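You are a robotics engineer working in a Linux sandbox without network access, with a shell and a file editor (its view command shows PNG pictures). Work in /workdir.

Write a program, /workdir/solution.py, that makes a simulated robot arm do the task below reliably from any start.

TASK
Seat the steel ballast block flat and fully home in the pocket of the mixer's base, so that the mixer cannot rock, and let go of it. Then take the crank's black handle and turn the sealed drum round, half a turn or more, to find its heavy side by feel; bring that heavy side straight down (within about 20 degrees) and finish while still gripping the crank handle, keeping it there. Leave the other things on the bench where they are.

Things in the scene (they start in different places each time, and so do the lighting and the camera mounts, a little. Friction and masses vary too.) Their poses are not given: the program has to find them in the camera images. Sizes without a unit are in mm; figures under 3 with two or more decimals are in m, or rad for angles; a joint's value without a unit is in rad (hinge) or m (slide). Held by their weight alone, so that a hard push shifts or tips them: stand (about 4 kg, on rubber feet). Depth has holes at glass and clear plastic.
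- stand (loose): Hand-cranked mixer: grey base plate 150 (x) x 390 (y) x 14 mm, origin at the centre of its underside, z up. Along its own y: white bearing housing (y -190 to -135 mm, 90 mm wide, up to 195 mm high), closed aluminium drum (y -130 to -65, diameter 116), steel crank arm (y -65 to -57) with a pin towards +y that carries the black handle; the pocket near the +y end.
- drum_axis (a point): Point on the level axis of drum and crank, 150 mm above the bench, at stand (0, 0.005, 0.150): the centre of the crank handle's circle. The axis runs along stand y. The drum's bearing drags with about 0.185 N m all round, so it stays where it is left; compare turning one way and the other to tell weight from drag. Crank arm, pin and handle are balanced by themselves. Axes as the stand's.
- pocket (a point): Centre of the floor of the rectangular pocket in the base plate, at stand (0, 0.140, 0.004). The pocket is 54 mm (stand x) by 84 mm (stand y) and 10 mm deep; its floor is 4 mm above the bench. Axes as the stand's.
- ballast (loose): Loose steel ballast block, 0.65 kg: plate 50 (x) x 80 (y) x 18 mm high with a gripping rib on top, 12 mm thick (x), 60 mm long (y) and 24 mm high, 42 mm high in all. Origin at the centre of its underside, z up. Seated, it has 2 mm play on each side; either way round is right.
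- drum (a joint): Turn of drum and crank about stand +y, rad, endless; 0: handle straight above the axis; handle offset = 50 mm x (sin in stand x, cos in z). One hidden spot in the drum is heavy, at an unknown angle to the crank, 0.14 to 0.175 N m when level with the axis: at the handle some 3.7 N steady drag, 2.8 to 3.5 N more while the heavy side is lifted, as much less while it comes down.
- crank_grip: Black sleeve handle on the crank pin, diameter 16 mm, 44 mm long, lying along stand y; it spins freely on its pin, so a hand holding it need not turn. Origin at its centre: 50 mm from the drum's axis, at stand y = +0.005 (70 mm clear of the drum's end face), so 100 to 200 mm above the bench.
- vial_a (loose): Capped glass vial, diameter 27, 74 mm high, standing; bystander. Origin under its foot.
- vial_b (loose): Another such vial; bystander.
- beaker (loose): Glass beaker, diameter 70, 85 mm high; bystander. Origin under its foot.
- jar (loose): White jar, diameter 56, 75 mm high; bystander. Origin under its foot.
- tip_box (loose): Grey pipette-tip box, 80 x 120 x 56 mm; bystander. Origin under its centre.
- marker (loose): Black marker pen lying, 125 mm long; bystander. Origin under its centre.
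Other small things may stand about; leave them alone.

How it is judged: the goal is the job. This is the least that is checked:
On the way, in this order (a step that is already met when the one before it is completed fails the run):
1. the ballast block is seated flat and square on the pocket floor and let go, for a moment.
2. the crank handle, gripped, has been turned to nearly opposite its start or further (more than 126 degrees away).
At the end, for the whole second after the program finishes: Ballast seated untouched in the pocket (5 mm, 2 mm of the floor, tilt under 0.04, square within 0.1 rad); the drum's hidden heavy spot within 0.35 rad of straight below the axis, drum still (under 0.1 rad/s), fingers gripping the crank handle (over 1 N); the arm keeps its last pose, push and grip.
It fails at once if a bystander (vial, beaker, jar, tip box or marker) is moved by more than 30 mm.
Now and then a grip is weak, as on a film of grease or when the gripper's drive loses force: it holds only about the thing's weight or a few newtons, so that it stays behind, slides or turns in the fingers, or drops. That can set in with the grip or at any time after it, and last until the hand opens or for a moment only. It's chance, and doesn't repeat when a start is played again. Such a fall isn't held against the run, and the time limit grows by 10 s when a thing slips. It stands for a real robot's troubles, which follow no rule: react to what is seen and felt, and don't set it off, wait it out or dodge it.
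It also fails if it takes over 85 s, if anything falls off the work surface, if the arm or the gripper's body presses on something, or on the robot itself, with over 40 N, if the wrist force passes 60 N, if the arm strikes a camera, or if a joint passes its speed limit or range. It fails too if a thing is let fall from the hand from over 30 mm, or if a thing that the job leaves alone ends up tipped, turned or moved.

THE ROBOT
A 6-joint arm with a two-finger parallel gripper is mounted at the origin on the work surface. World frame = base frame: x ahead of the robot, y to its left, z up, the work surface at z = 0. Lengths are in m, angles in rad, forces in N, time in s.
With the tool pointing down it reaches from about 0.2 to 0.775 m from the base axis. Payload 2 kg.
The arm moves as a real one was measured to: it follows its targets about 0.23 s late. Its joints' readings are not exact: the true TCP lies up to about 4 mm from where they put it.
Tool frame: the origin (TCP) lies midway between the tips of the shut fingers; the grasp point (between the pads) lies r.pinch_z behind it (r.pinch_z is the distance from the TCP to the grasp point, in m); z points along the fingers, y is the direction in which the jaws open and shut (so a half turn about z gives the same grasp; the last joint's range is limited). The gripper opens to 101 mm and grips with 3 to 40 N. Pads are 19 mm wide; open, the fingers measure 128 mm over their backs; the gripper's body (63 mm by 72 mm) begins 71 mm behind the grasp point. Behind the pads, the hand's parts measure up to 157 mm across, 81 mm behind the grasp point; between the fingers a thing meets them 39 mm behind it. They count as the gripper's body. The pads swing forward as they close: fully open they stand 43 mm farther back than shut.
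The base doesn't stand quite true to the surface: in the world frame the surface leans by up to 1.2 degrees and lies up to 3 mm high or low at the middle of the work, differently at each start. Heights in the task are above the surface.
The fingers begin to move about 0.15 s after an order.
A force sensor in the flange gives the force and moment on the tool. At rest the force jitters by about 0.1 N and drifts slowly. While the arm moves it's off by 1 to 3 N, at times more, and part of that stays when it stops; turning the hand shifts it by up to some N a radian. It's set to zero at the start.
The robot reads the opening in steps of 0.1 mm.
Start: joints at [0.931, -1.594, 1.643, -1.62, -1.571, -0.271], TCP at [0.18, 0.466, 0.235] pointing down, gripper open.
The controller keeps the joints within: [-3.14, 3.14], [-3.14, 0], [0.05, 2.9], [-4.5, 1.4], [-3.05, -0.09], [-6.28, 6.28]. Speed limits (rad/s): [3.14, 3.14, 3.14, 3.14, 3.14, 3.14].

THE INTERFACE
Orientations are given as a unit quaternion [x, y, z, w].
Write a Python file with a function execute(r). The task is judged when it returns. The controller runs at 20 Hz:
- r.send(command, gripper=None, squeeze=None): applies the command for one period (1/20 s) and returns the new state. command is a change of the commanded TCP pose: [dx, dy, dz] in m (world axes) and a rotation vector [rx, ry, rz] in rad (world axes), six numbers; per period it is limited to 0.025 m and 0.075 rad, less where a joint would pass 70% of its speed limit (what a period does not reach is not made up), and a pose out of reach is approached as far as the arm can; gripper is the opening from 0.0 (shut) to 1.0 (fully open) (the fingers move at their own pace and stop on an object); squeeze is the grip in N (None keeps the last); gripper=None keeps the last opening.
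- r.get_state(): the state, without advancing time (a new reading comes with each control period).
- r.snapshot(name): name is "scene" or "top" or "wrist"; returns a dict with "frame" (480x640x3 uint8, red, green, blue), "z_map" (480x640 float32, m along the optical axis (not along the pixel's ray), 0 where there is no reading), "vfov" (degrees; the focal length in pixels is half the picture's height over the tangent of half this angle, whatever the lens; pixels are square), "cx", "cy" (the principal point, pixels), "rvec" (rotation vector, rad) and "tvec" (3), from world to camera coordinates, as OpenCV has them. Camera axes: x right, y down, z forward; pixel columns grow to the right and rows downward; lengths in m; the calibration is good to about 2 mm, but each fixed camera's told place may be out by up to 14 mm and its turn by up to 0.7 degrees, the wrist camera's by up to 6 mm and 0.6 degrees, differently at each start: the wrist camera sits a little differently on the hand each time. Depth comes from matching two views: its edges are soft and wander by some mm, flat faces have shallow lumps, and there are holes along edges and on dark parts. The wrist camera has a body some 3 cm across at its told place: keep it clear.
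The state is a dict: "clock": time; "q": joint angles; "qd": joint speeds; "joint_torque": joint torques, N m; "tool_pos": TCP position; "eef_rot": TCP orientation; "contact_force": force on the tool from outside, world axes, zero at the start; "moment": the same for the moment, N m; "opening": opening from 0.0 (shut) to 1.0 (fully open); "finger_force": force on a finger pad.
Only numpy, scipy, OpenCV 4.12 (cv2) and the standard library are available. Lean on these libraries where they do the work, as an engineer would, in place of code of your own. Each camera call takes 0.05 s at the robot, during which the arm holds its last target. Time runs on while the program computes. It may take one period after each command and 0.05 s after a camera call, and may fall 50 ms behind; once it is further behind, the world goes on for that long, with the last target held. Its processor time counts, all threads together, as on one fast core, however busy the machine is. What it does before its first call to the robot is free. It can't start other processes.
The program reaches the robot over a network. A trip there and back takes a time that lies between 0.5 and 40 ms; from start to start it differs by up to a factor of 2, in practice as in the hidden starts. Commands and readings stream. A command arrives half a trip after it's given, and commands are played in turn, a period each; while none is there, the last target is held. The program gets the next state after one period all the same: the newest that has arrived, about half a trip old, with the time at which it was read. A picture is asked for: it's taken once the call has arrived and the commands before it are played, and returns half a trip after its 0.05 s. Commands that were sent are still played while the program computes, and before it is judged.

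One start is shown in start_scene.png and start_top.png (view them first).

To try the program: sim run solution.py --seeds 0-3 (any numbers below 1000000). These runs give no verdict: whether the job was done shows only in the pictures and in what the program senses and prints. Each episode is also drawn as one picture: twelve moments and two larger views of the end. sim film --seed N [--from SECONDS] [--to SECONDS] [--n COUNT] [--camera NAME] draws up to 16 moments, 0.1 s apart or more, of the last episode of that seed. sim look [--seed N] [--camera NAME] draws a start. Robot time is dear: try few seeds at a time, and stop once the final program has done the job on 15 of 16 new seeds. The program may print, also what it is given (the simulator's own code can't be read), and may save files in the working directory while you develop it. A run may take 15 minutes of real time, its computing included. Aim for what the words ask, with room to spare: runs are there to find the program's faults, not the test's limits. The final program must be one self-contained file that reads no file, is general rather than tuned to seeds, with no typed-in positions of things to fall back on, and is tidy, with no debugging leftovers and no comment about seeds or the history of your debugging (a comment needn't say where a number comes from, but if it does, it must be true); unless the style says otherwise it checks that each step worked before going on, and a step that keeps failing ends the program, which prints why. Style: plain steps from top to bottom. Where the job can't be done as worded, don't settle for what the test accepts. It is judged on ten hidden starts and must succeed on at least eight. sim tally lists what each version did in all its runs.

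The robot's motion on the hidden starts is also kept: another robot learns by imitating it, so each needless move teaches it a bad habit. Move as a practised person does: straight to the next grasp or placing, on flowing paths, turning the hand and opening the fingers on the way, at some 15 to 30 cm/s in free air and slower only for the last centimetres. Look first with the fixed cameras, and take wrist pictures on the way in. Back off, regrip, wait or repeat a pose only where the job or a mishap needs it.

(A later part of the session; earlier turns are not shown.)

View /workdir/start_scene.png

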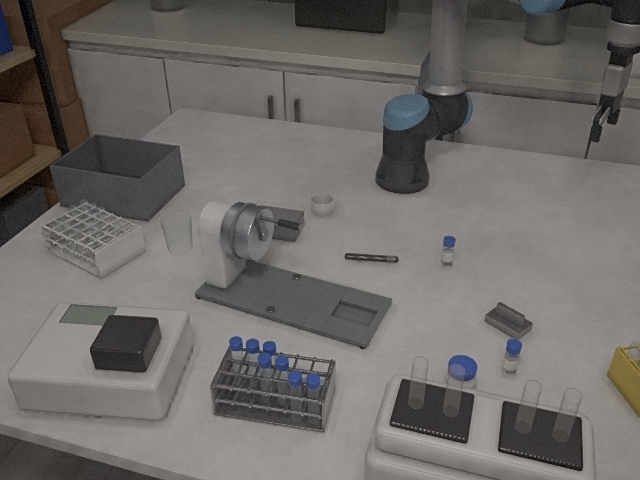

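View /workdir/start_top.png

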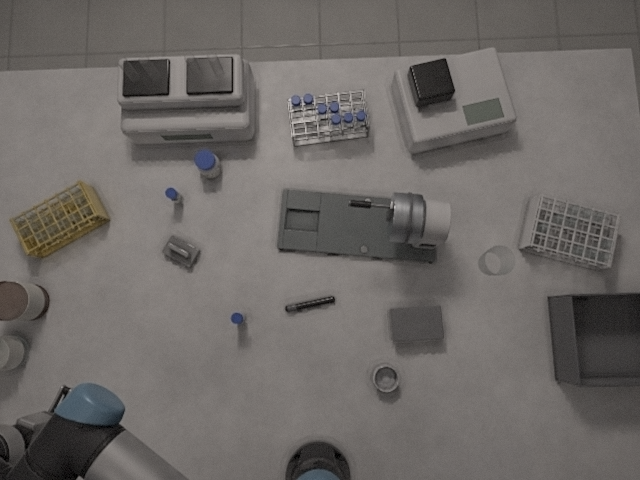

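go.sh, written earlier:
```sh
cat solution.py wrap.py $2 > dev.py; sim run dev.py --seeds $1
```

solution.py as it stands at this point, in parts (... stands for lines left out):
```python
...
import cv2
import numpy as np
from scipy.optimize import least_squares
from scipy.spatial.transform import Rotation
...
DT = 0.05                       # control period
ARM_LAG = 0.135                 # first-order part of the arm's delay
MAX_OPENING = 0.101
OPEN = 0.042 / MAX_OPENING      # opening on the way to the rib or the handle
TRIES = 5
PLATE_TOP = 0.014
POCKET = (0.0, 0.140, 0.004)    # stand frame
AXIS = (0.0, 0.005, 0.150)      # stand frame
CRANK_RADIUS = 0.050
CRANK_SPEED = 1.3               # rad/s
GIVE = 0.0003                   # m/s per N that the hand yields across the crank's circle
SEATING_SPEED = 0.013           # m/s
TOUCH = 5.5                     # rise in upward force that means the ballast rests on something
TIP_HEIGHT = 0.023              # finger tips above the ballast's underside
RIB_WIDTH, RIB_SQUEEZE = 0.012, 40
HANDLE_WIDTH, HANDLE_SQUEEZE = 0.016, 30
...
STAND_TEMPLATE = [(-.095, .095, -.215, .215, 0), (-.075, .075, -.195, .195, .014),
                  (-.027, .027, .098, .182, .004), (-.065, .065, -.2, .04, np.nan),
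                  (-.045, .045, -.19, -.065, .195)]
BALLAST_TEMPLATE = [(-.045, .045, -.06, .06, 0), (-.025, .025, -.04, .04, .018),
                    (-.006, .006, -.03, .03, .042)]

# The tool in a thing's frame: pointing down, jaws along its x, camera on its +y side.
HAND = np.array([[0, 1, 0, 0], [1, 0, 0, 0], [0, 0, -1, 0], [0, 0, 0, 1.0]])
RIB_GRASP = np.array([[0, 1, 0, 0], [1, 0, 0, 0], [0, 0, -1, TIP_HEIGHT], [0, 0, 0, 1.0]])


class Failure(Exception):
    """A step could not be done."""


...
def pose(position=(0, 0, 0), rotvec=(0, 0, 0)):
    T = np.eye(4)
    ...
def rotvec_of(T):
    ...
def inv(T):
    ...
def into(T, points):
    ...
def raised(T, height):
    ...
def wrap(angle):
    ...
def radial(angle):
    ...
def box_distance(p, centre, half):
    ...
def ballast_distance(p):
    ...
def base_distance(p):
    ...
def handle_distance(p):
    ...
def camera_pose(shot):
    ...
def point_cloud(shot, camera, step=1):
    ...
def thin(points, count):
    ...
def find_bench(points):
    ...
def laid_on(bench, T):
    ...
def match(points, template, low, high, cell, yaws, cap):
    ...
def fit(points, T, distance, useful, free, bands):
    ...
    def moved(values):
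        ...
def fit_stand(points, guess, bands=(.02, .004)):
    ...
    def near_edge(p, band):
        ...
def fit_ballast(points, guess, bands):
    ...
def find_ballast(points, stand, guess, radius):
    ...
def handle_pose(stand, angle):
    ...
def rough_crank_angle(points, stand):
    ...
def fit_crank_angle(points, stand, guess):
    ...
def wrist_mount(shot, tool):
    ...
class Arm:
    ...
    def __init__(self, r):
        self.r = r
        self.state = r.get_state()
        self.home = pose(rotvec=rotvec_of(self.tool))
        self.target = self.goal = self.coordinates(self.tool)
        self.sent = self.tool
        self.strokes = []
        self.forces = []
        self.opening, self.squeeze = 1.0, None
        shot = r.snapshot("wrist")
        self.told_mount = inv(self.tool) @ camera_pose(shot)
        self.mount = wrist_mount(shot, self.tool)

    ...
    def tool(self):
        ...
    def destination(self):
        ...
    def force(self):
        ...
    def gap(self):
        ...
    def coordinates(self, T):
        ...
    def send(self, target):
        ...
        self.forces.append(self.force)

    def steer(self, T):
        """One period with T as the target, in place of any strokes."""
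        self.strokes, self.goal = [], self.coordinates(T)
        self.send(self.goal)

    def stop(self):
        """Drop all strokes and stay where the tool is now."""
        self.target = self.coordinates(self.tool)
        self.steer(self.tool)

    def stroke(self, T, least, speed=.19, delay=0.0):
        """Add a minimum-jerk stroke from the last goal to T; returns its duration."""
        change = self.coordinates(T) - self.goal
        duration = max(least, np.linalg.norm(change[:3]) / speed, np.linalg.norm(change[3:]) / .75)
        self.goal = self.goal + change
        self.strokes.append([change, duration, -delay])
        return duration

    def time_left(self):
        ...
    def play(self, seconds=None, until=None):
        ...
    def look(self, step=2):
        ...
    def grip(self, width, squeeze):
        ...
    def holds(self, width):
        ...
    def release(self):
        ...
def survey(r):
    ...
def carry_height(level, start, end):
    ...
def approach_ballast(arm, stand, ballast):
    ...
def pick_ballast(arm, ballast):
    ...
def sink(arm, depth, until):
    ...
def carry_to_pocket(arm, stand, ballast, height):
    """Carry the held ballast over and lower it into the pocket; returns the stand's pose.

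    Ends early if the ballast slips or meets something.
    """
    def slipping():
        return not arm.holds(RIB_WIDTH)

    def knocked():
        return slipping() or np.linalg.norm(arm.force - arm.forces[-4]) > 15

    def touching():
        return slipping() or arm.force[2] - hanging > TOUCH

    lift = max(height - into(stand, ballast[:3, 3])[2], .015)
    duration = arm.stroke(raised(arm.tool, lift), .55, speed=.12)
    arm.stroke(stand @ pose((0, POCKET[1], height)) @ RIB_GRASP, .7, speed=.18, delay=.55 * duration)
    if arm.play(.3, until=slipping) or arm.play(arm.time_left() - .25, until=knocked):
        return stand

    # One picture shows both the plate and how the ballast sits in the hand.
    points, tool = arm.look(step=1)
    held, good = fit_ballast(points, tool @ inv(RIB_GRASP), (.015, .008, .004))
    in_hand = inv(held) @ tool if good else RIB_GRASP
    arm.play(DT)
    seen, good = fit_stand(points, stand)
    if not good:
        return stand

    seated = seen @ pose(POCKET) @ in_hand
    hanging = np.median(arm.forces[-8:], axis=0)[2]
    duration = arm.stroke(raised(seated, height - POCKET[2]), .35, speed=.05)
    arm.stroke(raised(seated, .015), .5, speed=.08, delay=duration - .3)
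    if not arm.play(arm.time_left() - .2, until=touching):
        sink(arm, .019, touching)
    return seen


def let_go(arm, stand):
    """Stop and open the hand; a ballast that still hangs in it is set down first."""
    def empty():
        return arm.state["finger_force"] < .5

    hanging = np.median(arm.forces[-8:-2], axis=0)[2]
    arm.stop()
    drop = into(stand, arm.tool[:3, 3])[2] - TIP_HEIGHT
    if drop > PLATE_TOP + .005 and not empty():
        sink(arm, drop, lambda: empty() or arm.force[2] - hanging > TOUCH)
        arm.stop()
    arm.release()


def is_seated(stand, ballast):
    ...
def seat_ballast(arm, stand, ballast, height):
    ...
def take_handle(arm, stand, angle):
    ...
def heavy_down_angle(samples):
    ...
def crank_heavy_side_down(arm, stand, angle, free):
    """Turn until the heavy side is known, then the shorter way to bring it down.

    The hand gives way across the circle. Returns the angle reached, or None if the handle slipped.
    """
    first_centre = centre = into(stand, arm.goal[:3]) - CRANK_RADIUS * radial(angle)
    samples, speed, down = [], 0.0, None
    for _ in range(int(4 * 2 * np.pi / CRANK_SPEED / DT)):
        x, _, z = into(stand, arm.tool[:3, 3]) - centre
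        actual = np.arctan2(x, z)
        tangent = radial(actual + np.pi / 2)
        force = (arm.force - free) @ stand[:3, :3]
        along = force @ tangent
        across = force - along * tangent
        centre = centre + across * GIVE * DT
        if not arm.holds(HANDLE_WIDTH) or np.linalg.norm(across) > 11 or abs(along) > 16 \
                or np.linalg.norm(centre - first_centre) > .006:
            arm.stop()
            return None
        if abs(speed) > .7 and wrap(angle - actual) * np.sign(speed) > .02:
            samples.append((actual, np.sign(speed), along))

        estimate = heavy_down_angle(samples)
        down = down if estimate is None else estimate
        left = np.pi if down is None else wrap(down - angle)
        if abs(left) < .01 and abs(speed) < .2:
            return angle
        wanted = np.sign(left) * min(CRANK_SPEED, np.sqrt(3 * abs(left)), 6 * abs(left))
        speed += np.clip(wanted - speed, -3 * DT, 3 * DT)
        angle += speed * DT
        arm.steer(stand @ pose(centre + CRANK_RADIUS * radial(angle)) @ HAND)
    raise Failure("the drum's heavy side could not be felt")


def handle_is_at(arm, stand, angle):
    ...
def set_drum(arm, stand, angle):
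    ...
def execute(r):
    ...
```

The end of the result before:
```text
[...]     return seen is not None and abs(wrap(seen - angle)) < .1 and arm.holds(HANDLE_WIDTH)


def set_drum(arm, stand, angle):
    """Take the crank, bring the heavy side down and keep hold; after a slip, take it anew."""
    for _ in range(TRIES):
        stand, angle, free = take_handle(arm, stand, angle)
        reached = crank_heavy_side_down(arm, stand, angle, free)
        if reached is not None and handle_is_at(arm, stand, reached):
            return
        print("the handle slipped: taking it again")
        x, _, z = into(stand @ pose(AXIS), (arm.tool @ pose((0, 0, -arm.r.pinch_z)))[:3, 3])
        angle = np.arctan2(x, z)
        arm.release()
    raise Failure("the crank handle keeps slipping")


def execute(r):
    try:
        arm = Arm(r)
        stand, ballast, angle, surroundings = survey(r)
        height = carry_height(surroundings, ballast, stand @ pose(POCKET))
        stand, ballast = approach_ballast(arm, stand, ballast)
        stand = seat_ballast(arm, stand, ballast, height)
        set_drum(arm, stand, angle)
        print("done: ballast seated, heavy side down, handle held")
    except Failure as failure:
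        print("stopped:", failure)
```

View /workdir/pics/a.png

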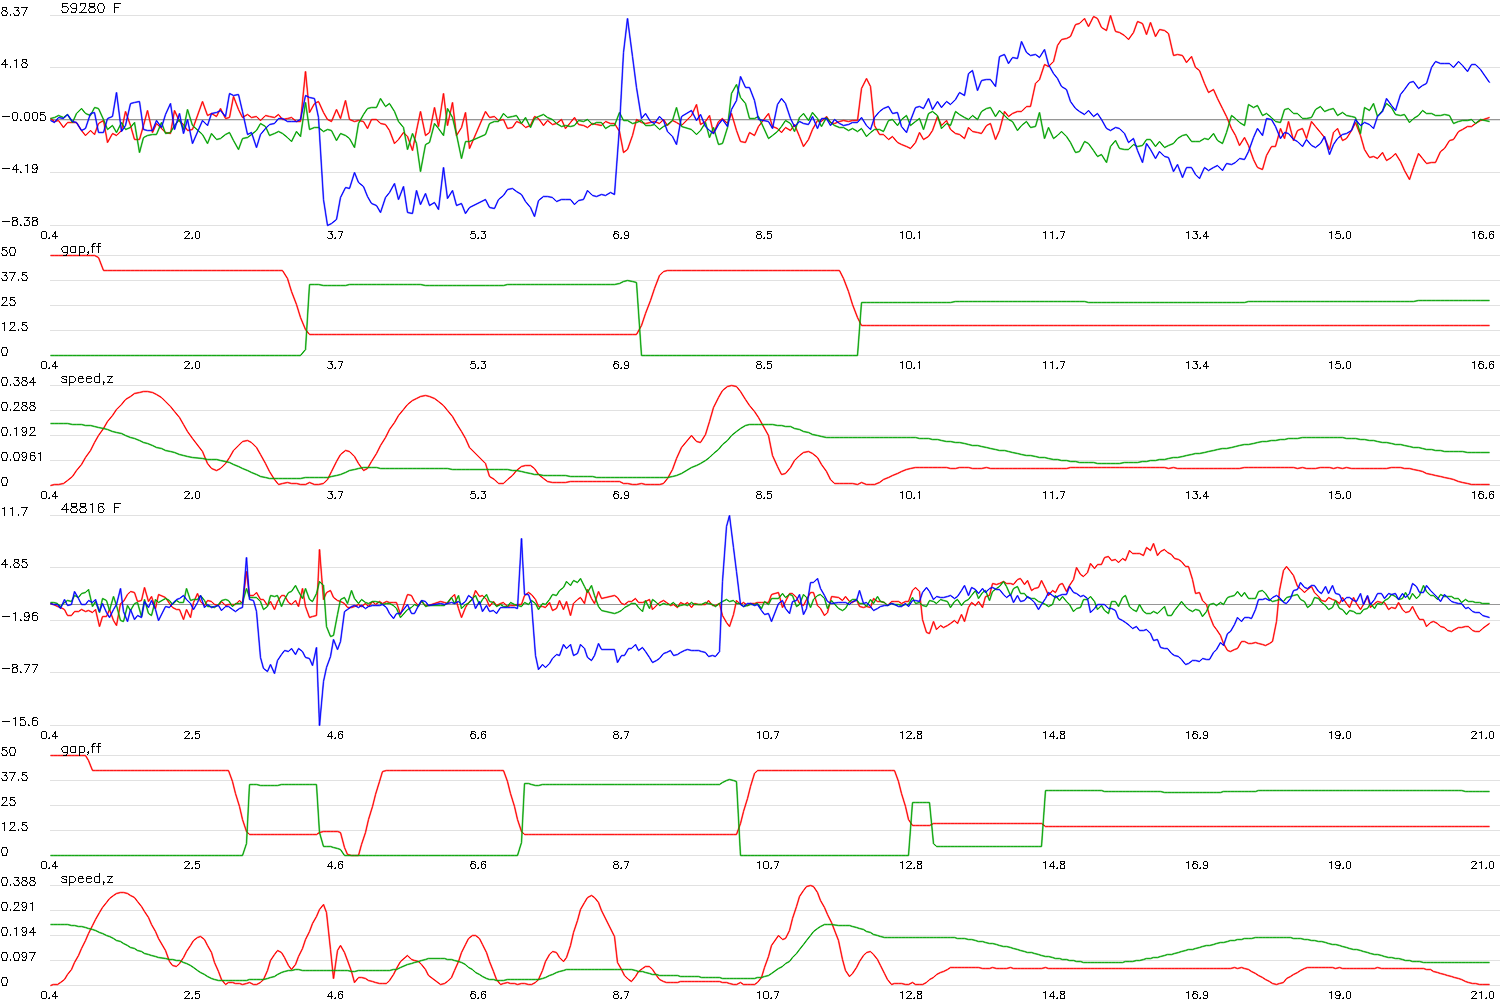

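```bash
cd /workdir; python3 - <<'E'
s=open('solution.py').read()
def rep(a,b):
    global s
    assert s.count(a)==1,a
    s=s.replace(a,b)
rep("least, speed=.19","least, speed=.17")
rep(".7, speed=.18, delay",".7, speed=.165, delay")
rep("RIB_GRASP = np","# The same, gripping the ballast's rib.\nRIB_GRASP = np")
rep('''        if abs(left) < .01 and abs(speed) < .2:
            return angle''','''        if abs(left) < .01 and abs(speed) < .2:
            print(f"the heavy side is down with the crank at {np.degrees(wrap(down)):.0f} degrees")
            return angle''')
open('solution.py','w').write(s)
E
sim run solution.py --seeds 100-107
```

```text
seed 100: ran (18.67 s, 0.25 s of it while the program computed)
  peaks (forces smoothed over 0.04 s; joint_speed as a share of its limit): {'wrist_N': 11.86, 'joint_speed': 0.4}
  printed:
    the heavy side is down with the crank at -114 degrees
    done: ballast seated, heavy side down, handle held
seed 101: ran (19.03 s, 0.26 s of it while the program computed)
  peaks (forces smoothed over 0.04 s; joint_speed as a share of its limit): {'wrist_N': 11.39, 'joint_speed': 0.26}
  printed:
    the heavy side is down with the crank at -127 degrees
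    done: ballast seated, heavy side down, handle held
seed 102: ran (18.97 s, 0.25 s of it while the program computed)
  peaks (forces smoothed over 0.04 s; joint_speed as a share of its limit): {'wrist_N': 11.1, 'joint_speed': 0.26}
  printed:
    the heavy side is down with the crank at -128 degrees
    done: ballast seated, heavy side down, handle held
seed 103: ran (19.43 s, 0.27 s of it while the program computed)
  peaks (forces smoothed over 0.04 s; joint_speed as a share of its limit): {'wrist_N': 13.89, 'joint_speed': 0.31}
  printed:
    the heavy side is down with the crank at -172 degrees
    done: ballast seated, heavy side down, handle held
seed 104: ran (18.11 s, 0.23 s of it while the program computed)
  peaks (forces smoothed over 0.04 s; joint_speed as a share of its limit): {'wrist_N': 8.29, 'joint_speed': 0.24}
  printed:
    the heavy side is down with the crank at 123 degrees
    done: ballast seated, heavy side down, handle held
seed 105: ran (18.19 s, 0.23 s of it while the program computed)
  peaks (forces smoothed over 0.04 s; joint_speed as a share of its limit): {'wrist_N': 9.19, 'joint_speed': 0.27}
  printed:
    the heavy side is down with the crank at -138 degrees
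    done: ballast seated, heavy side down, handle held
seed 106: ran (21.22 s, 0.22 s of it while the program computed)
  peaks (forces smoothed over 0.04 s; joint_speed as a share of its limit): {'wrist_N': 50.37, 'joint_speed': 0.3}
  printed:
    the ballast is not seated: taking it again
    the heavy side is down with the crank at -92 degrees
    done: ballast seated, heavy side down, handle held
seed 107: ran (18.47 s, 0.24 s of it while the program computed)
  peaks (forces smoothed over 0.04 s; joint_speed as a share of its limit): {'wrist_N': 11.55, 'joint_speed': 0.44}
  printed:
    the heavy side is down with the crank at 124 degrees
    done: ballast seated, heavy side down, handle held
seed 100 drawn, picture: /workdir/pics/film_34_100.png
seed 101 drawn, picture: /workdir/pics/film_34_101.png
seed 102 drawn, picture: /workdir/pics/film_34_102.png
seed 103 drawn, picture: /workdir/pics/film_34_103.png
seed 104 drawn, picture: /workdir/pics/film_34_104.png
seed 105 drawn, picture: /workdir/pics/film_34_105.png
seed 106 drawn, picture: /workdir/pics/film_34_106.png
seed 107 drawn, picture: /workdir/pics/film_34_107.png
8 run
```

```bash
cd /workdir; sim film --seed 106 --from 2.6 --to 7.4 --n 16 --camera wrist
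```

View /workdir/pics/film_34_106.png

```text
picture: /workdir/pics/part_1_106.png
```

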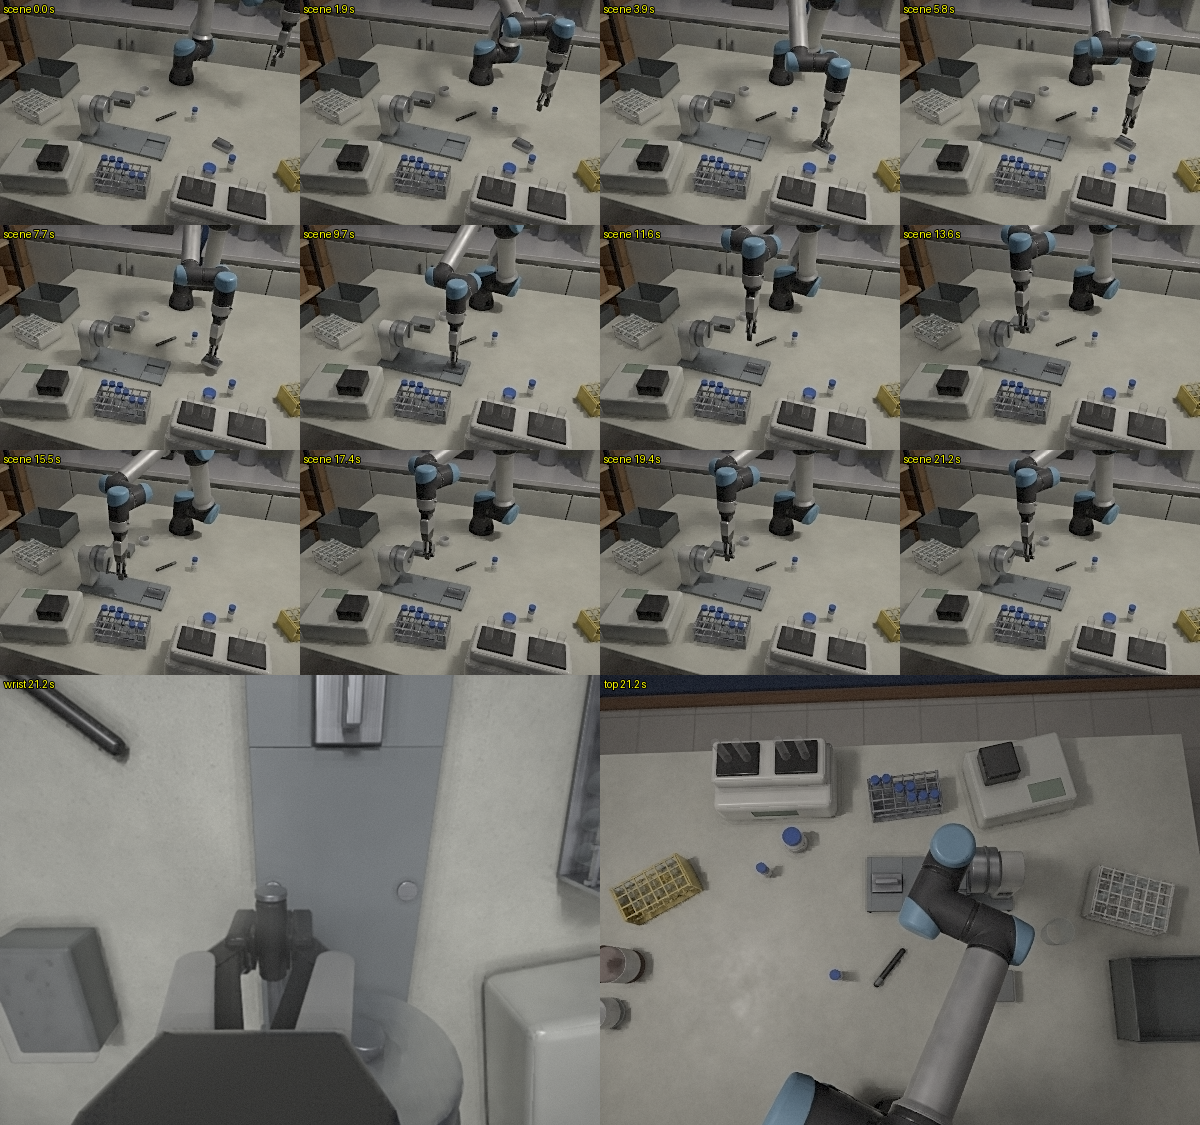

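View /workdir/pics/part_1_106.png

```bash
cd /workdir; sim film --seed 106 --from 3.2 --to 4.7 --n 16 --camera wrist; cp pics/part_2_106.png pics/b.png; sh go.sh 106
```

View /workdir/pics/b.png

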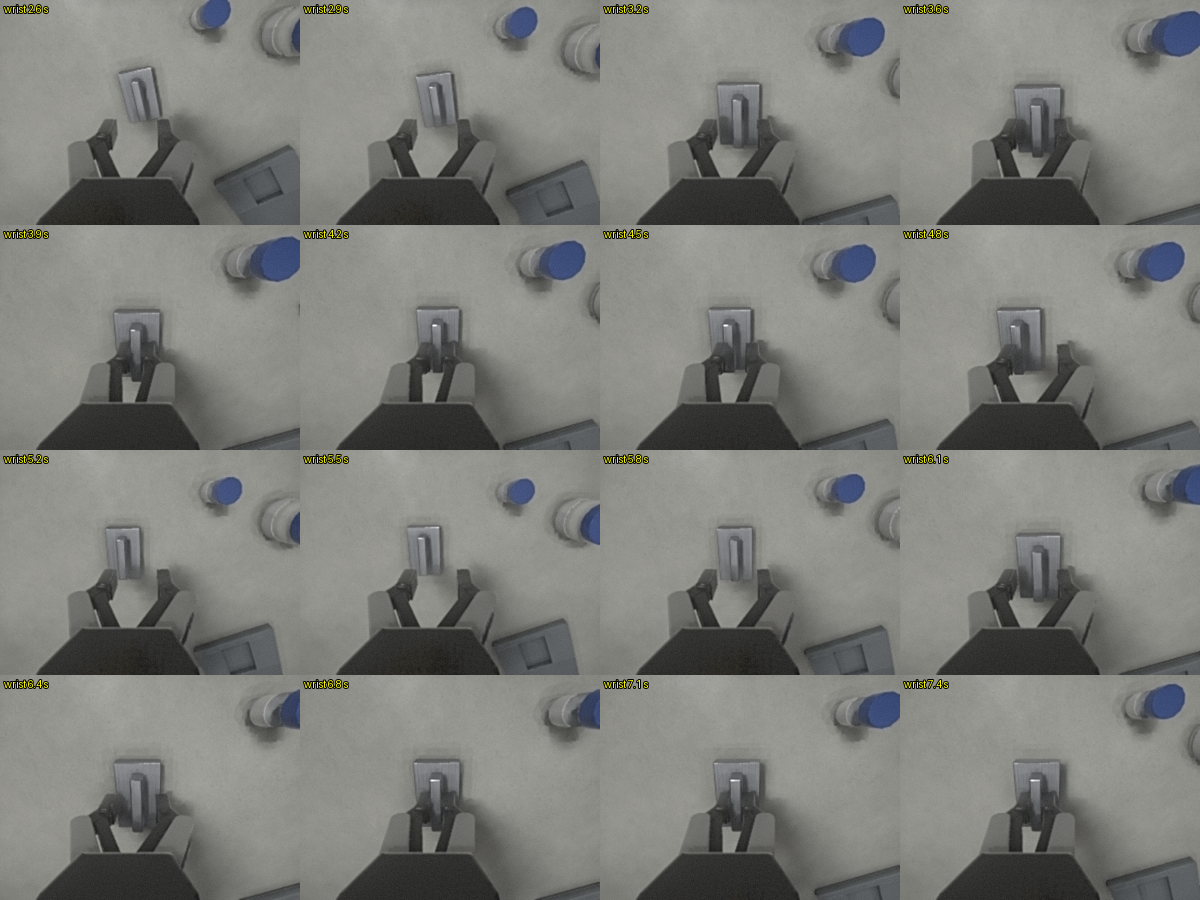

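```text
picture: /workdir/pics/part_2_106.png
seed 106: ran (18.33 s, 0.35 s of it while the program computed)
  peaks (forces smoothed over 0.04 s; joint_speed as a share of its limit): {'wrist_N': 11.54, 'joint_speed': 0.31}
  printed:
     seat True [ 0.07 -0.03  0.37] [ 0.04 -0.04  0.04]
    the heavy side is down with the crank at -87 degrees
     end True 4.777 bas0.58 bal0.97 bal0.98 bas0.95 bal0.99 bas0.86 han0.98 han0.99
    done: ballast seated, heavy side down, handle held
    log 17653 t=17.0
seed 106 drawn, picture: /workdir/pics/film_35_106.png
1 run
```

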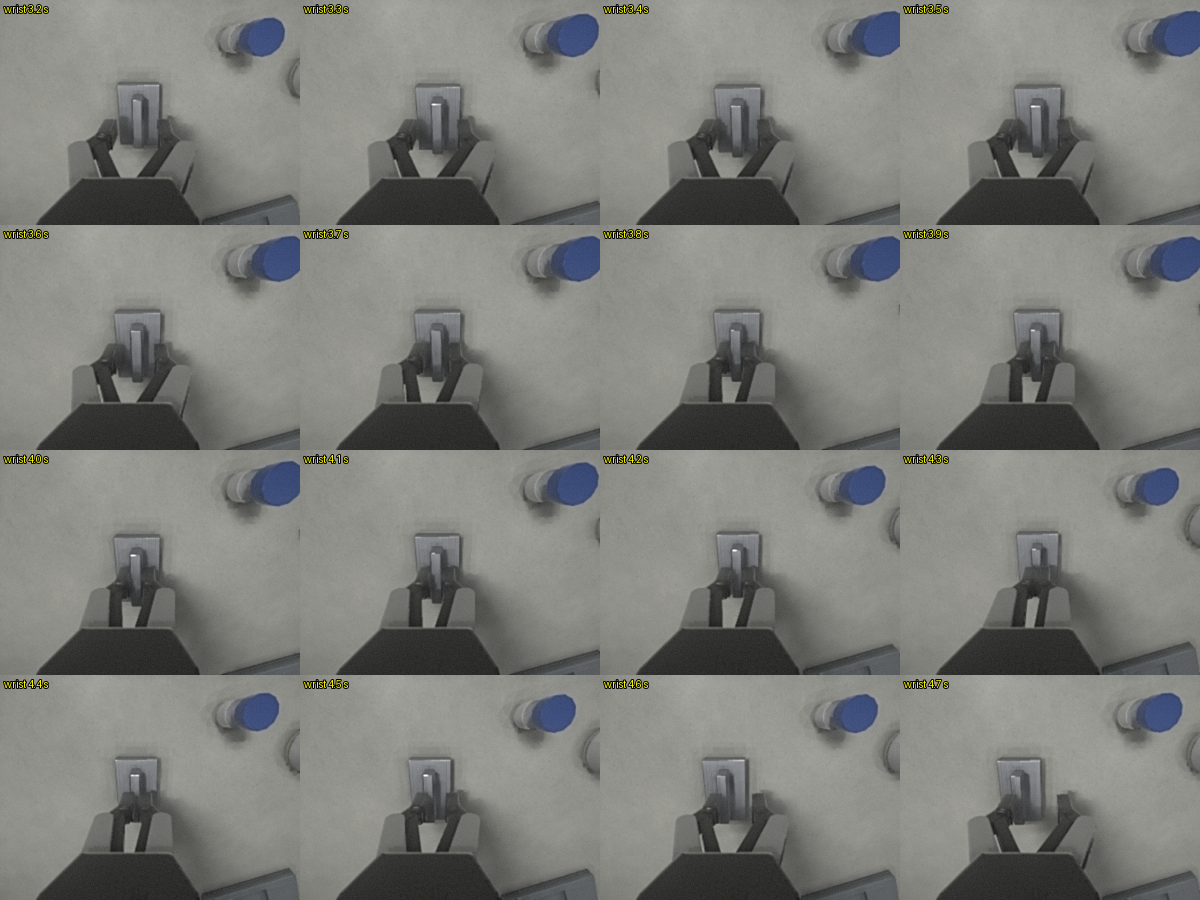

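```bash
cd /workdir; python3 - <<'E'
s=open('solution.py').read()
def rep(a,b):
    global s
    assert s.count(a)==1,a
    s=s.replace(a,b)
rep('''    def stop(self):
        """Drop all strokes and stay where the tool is now."""
        self.target = self.coordinates(self.tool)
        self.steer(self.tool)
''','''    def stop(self, slipped=False):
        """Drop all strokes and return to where the tool was last read, which eases a contact.

        After a slip the lost thing may be right under the fingers, so the hand neither
        turns back nor goes any lower.
        """
        here = self.coordinates(self.tool)
        if slipped:
            here = np.r_[self.target[:2], max(self.target[2], here[2]), self.target[3:]]
        self.strokes, self.target, self.goal = [], here, here.copy()
        self.send(here)
''')
rep('''    arm.stop()
    drop =''','''    arm.stop(slipped=not arm.holds(RIB_WIDTH))
    drop =''')
rep('''            arm.stop()
            return None''','''            arm.stop(slipped=not arm.holds(HANDLE_WIDTH))
            return None''')
rep("self.opening, self.squeeze = 1.0, None","self.opening, self.squeeze = 1.0, RIB_SQUEEZE")
rep("self.target = self.goal = self.coordinates(self.tool)","self.target, self.goal = self.coordinates(self.tool), self.coordinates(self.tool)")
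rep("        self.send(self.goal)\n","        self.send(self.goal.copy())\n")
open('solution.py','w').write(s)
E
f(){ (cat solution.py wrap.py faultbase.py; echo "FAULTS=$2") > dev_$1.py; echo "== $2"; sim run dev_$1.py --seeds $1 | grep -v "drawn\|run$"; }
f 106 "[(1,0,99,'grease'),(3,2.5,99,'grease')]"
f 16 "[(1,1.25,99,'grease')]"
f 17 "[(1,1.9,99,'grease')]"
f 18 "[(1,2.2,99,'grease'),(2,1.5,99,'drive')]"
```

```text
== [(1,0,99,'grease'),(3,2.5,99,'grease')]
seed 106: ran (26.97 s, 0.41 s of it while the program computed)
  peaks (forces smoothed over 0.04 s; joint_speed as a share of its limit): {'wrist_N': 16.58, 'joint_speed': 0.31}
  printed:
     seat False [-83.11 288.75  -3.84] [ -0.03   0.04 -24.58]
     seat False [-83.21 289.07  -4.03] [ -0.12   0.03 -24.69]
    the ballast is not seated: taking it again
     seat True [0.08 0.04 0.41] [-0.03 -0.04 -0.09]
    the handle slipped: taking it again
    the heavy side is down with the crank at -90 degrees
     end True 4.712 bas0.58 bal0.97 bal0.97 bal0.98 bal0.98 bas0.95 bal0.98 bas0.88 han0.98 bas0.88 han0.99 han0.98
    done: ballast seated, heavy side down, handle held
    log 17653 t=25.7
== [(1,1.25,99,'grease')]
seed 16: ran (18.85 s, 0.33 s of it while the program computed)
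  peaks (forces smoothed over 0.04 s; joint_speed as a share of its limit): {'wrist_N': 13.59, 'joint_speed': 0.44}
  printed:
     seat True [ 0.18 -0.15  0.06] [-0.04 -0.15 -0.2 ]
    the heavy side is down with the crank at 122 degrees
     end True 2.12 bas0.55 bal0.97 bal0.97 bas0.95 bal0.97 bas0.86 han0.98 han0.99
    done: ballast seated, heavy side down, handle held
    log 92432 t=17.5
== [(1,1.9,99,'grease')]
seed 17: ran (18.37 s, 0.39 s of it while the program computed)
  peaks (forces smoothed over 0.04 s; joint_speed as a share of its limit): {'wrist_N': 14.41, 'joint_speed': 0.35}
  printed:
     seat True [ 0.57 -0.1   0.26] [-0.03  0.02  0.3 ]
    the heavy side is down with the crank at -78 degrees
     end True 4.922 bas0.53 bal0.98 bal0.97 bas0.93 bal0.98 bas0.87 han0.99 han0.98
    done: ballast seated, heavy side down, handle held
    log 17319 t=17.1
== [(1,2.2,99,'grease'),(2,1.5,99,'drive')]
seed 18: ran (21.96 s, 0.33 s of it while the program computed)
  peaks (forces smoothed over 0.04 s; joint_speed as a share of its limit): {'wrist_N': 14.6, 'joint_speed': 0.29}
  printed:
     seat True [0.62 0.03 0.09] [-0.06 -0.05  0.55]
    the handle slipped: taking it again
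    the heavy side is down with the crank at -109 degrees
     end True 4.377 bas0.51 bal0.99 bal0.98 bas0.95 bal0.98 bas0.88 han0.99 bas0.92 han0.98 han0.98
    done: ballast seated, heavy side down, handle held
    log 28100 t=20.6
```

```bash
cd /workdir; f(){ (cat solution.py wrap.py faultbase.py; echo "FAULTS=$2") > dev_$1.py; echo "== $2"; sim run dev_$1.py --seeds $1 | grep -v "drawn\|run$"; }
f 19 "[(1,1.2,.15,'drop')]"; f 11 "[(1,1.3,.15,'drop')]"
```

```bash
cd /workdir; sim run solution.py --seeds 200-207 | grep -v "printed"
```

```text
== [(1,1.2,.15,'drop')]
seed 19: ran (21.0 s, 0.47 s of it while the program computed)
  peaks (forces smoothed over 0.04 s; joint_speed as a share of its limit): {'wrist_N': 12.53, 'joint_speed': 0.27}
  printed:
     seat False [-45.95  46.41  29.41] [-0.22 -0.32  5.56]
     seat False [-44.22  48.76  10.47] [ 0.01 -0.15 10.4 ]
    the ballast is not seated: taking it again
     seat True [0.37 0.11 0.41] [-0.01 -0.12 -0.05]
    the heavy side is down with the crank at 103 degrees
     end True 1.793 bas0.54 bal0.98 bal0.78 bas0.93 bal0.96 bal0.98 bas0.94 bal0.98 bas0.84 han0.99 han0.99
    done: ballast seated, heavy side down, handle held
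    log 38726 t=19.7
== [(1,1.3,.15,'drop')]
seed 11: ran (21.18 s, 0.44 s of it while the program computed)
  peaks (forces smoothed over 0.04 s; joint_speed as a share of its limit): {'wrist_N': 11.56, 'joint_speed': 0.39}
  printed:
     seat False [-59.61  75.06   2.99] [-13.42  -0.9   -8.69]
    the ballast is not seated: taking it again
     seat True [ 0.42  0.02 -0.25] [-0.02 -0.15  0.01]
    the heavy side is down with the crank at 155 degrees
     end True 2.704 bas0.52 bal0.97 bal0.67 bal0.97 bal0.98 bas0.93 bal0.98 bas0.89 han0.99 han0.99
    done: ballast seated, heavy side down, handle held
    log 18805 t=19.9
```

```text
seed 200: ran (18.32 s, 0.24 s of it while the program computed)
  peaks (forces smoothed over 0.04 s; joint_speed as a share of its limit): {'wrist_N': 10.4, 'joint_speed': 0.25}
    the heavy side is down with the crank at -159 degrees
    done: ballast seated, heavy side down, handle held
seed 201: ran (17.67 s, 0.24 s of it while the program computed)
  peaks (forces smoothed over 0.04 s; joint_speed as a share of its limit): {'wrist_N': 9.48, 'joint_speed': 0.31}
    the heavy side is down with the crank at 99 degrees
    done: ballast seated, heavy side down, handle held
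seed 202: ran (18.22 s, 0.24 s of it while the program computed)
  peaks (forces smoothed over 0.04 s; joint_speed as a share of its limit): {'wrist_N': 17.63, 'joint_speed': 0.4}
    the heavy side is down with the crank at 101 degrees
    done: ballast seated, heavy side down, handle held
seed 203: ran (17.95 s, 0.23 s of it while the program computed)
  peaks (forces smoothed over 0.04 s; joint_speed as a share of its limit): {'wrist_N': 11.87, 'joint_speed': 0.27}
    the heavy side is down with the crank at 104 degrees
    done: ballast seated, heavy side down, handle held
seed 204: ran (17.69 s, 0.22 s of it while the program computed)
  peaks (forces smoothed over 0.04 s; joint_speed as a share of its limit): {'wrist_N': 9.18, 'joint_speed': 0.25}
    the heavy side is down with the crank at 141 degrees
    done: ballast seated, heavy side down, handle held
seed 205: ran (18.19 s, 0.22 s of it while the program computed)
  peaks (forces smoothed over 0.04 s; joint_speed as a share of its limit): {'wrist_N': 10.02, 'joint_speed': 0.27}
    the heavy side is down with the crank at 100 degrees
    done: ballast seated, heavy side down, handle held
seed 206: ran (18.0 s, 0.23 s of it while the program computed)
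  peaks (forces smoothed over 0.04 s; joint_speed as a share of its limit): {'wrist_N': 9.1, 'joint_speed': 0.36}
    the heavy side is down with the crank at 105 degrees
    done: ballast seated, heavy side down, handle held
seed 207: ran (17.5 s, 0.23 s of it while the program computed)
  peaks (forces smoothed over 0.04 s; joint_speed as a share of its limit): {'wrist_N': 12.71, 'joint_speed': 0.32}
    the heavy side is down with the crank at 84 degrees
    done: ballast seated, heavy side down, handle held
seed 200 drawn, picture: /workdir/pics/film_49_200.png
seed 201 drawn, picture: /workdir/pics/film_49_201.png
seed 202 drawn, picture: /workdir/pics/film_49_202.png
seed 203 drawn, picture: /workdir/pics/film_49_203.png
seed 204 drawn, picture: /workdir/pics/film_49_204.png
seed 205 drawn, picture: /workdir/pics/film_49_205.png
seed 206 drawn, picture: /workdir/pics/film_49_206.png
seed 207 drawn, picture: /workdir/pics/film_49_207.png
8 run
```

```bash
cd /workdir; sh go.sh 201-203 audit.py | grep "^seed.*ran\|AUDIT\|seat \|heavy side is"; sim run solution.py --seeds 208-215 | grep -v printed; sim tally solution.py
```

```text
seed 201: ran (34.71 s, 0.33 s of it while the program computed)
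     seat True [ 0.21 -0.19  0.14] [-0.07 -0.09 -0.65]
    the heavy side is down with the crank at 98 degrees
    AUDIT err 0.123 amp 3.09 drag 4.20 bias [0.59 0.07 0.31]
seed 202: ran (35.37 s, 0.34 s of it while the program computed)
     seat True [ 0.67 -0.22  0.1 ] [ 0.06 -0.03 -0.07]
    the heavy side is down with the crank at 102 degrees
    AUDIT err 0.120 amp 3.02 drag 4.32 bias [ 0.05 -0.53  0.18]
seed 203: ran (35.09 s, 0.33 s of it while the program computed)
     seat True [-0.25  0.1   0.37] [-0.   -0.1  -0.56]
    the heavy side is down with the crank at 107 degrees
    AUDIT err 0.017 amp 3.02 drag 4.21 bias [ 0.02 -0.04  0.36]
seed 208: ran (17.94 s, 0.22 s of it while the program computed)
  peaks (forces smoothed over 0.04 s; joint_speed as a share of its limit): {'wrist_N': 10.89, 'joint_speed': 0.4}
    the heavy side is down with the crank at -104 degrees
    done: ballast seated, heavy side down, handle held
seed 209: ran (18.37 s, 0.24 s of it while the program computed)
  peaks (forces smoothed over 0.04 s; joint_speed as a share of its limit): {'wrist_N': 11.36, 'joint_speed': 0.41}
    the heavy side is down with the crank at -154 degrees
    done: ballast seated, heavy side down, handle held
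seed 210: ran (18.26 s, 0.23 s of it while the program computed)
  peaks (forces smoothed over 0.04 s; joint_speed as a share of its limit): {'wrist_N': 14.83, 'joint_speed': 0.3}
    the heavy side is down with the crank at 156 degrees
    done: ballast seated, heavy side down, handle held
seed 211: ran (19.07 s, 0.25 s of it while the program computed)
  peaks (forces smoothed over 0.04 s; joint_speed as a share of its limit): {'wrist_N': 10.85, 'joint_speed': 0.34}
    the heavy side is down with the crank at 165 degrees
    done: ballast seated, heavy side down, handle held
seed 212: ran (18.76 s, 0.23 s of it while the program computed)
  peaks (forces smoothed over 0.04 s; joint_speed as a share of its limit): {'wrist_N': 17.17, 'joint_speed': 0.35}
    the heavy side is down with the crank at 137 degrees
    done: ballast seated, heavy side down, handle held
seed 213: ran (17.47 s, 0.25 s of it while the program computed)
  peaks (forces smoothed over 0.04 s; joint_speed as a share of its limit): {'wrist_N': 12.15, 'joint_speed': 0.35}
    the heavy side is down with the crank at -89 degrees
    done: ballast seated, heavy side down, handle held
seed 214: ran (18.67 s, 0.24 s of it while the program computed)
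  peaks (forces smoothed over 0.04 s; joint_speed as a share of its limit): {'wrist_N': 16.97, 'joint_speed': 0.5}
    the heavy side is down with the crank at 145 degrees
    done: ballast seated, heavy side down, handle held
seed 215: ran (19.41 s, 0.23 s of it while the program computed)
  peaks (forces smoothed over 0.04 s; joint_speed as a share of its limit): {'wrist_N': 13.18, 'joint_speed': 0.33}
    the heavy side is down with the crank at -153 degrees
    done: ballast seated, heavy side down, handle held
seed 208 drawn, picture: /workdir/pics/film_60_208.png
seed 209 drawn, picture: /workdir/pics/film_60_209.png
seed 210 drawn, picture: /workdir/pics/film_60_210.png
seed 211 drawn, picture: /workdir/pics/film_60_211.png
seed 212 drawn, picture: /workdir/pics/film_60_212.png
seed 213 drawn, picture: /workdir/pics/film_60_213.png
seed 214 drawn, picture: /workdir/pics/film_60_214.png
seed 215 drawn, picture: /workdir/pics/film_60_215.png
8 run
versions 1-10: 24 runs
version 11, dev_14.py: 1 runs, on seeds 14; peak wrist force 11 N, highest fall 7 mm, largest shift of a thing to be left alone 0 mm
version 12, dev_15.py: 1 runs, on seeds 15; peak wrist force 8 N, highest fall 19 mm, largest shift of a thing to be left alone 0 mm
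version 13, solution.py: 8 runs, on seeds 100-107; peak wrist force 50 N, highest fall 0 mm, largest shift of a thing to be left alone 0 mm
version 14, dev.py: 1 runs, on seeds 106; peak wrist force 12 N, highest fall 0 mm, largest shift of a thing to be left alone 0 mm
version 15, dev_106.py: 1 runs, on seeds 106; peak wrist force 17 N, highest fall 0 mm, largest shift of a thing to be left alone 0 mm
version 16, dev_16.py: 1 runs, on seeds 16; peak wrist force 14 N, highest fall 0 mm, largest shift of a thing to be left alone 0 mm
version 17, dev_17.py: 1 runs, on seeds 17; peak wrist force 14 N, highest fall 0 mm, largest shift of a thing to be left alone 0 mm
version 18, dev_18.py: 1 runs, on seeds 18; peak wrist force 15 N, highest fall 1 mm, largest shift of a thing to be left alone 0 mm
version 19, dev_19.py: 1 runs, on seeds 19; peak wrist force 12 N, highest fall 14 mm, largest shift of a thing to be left alone 0 mm
version 20, dev_11.py: 1 runs, on seeds 11; peak wrist force 12 N, highest fall 17 mm, largest shift of a thing to be left alone 0 mm
version 21, solution.py as it stands: 16 runs, on seeds 200-215; peak wrist force 18 N, highest fall 0 mm, largest shift of a thing to be left alone 0 mm
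version 22, dev.py: 3 runs, on seeds 201-203; peak wrist force 17 N, highest fall 0 mm, largest shift of a thing to be left alone 0 mm
```

```bash
cd /workdir; python3 - <<'E'
import cv2,glob,numpy as np
fs=sorted(glob.glob('pics/film_49_2*')+glob.glob('pics/film_60_2*'))
t=[np.hstack([cv2.resize(i[675:,:600],(267,200)),i[780:980,770:1000]]) for i in map(cv2.imread,fs)]
cv2.imwrite('pics/a.png',np.vstack([np.hstack(t[i:i+4]) for i in range(0,16,4)]))
E
grep -n "DBG\|seed\|open(" solution.py; python3 -m pyflakes solution.py 2>/dev/null; mkdir -p dev; mv dev_*.py dev.py v?.py ex1*.py ed*.py lib.py grab.py wrap.py audit.py faultbase.py pl.py plot.py go.sh data dev/; ls
```

View /workdir/pics/a.png

```text
dev
pics
solution.py
start_scene.png
start_top.png
```

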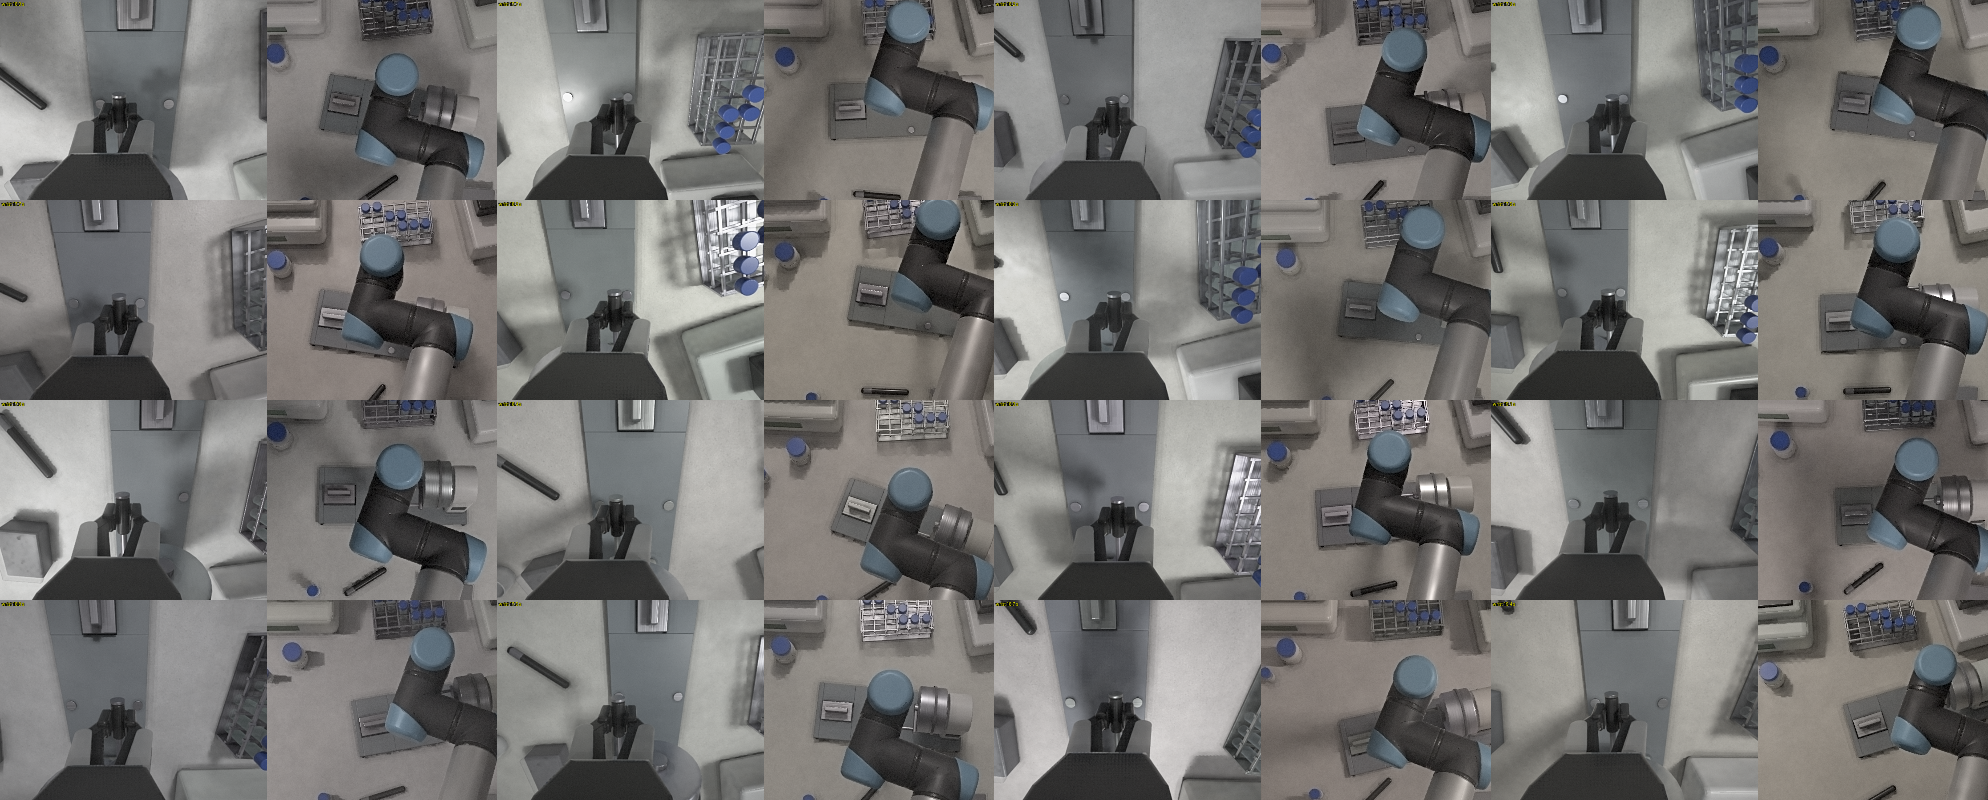

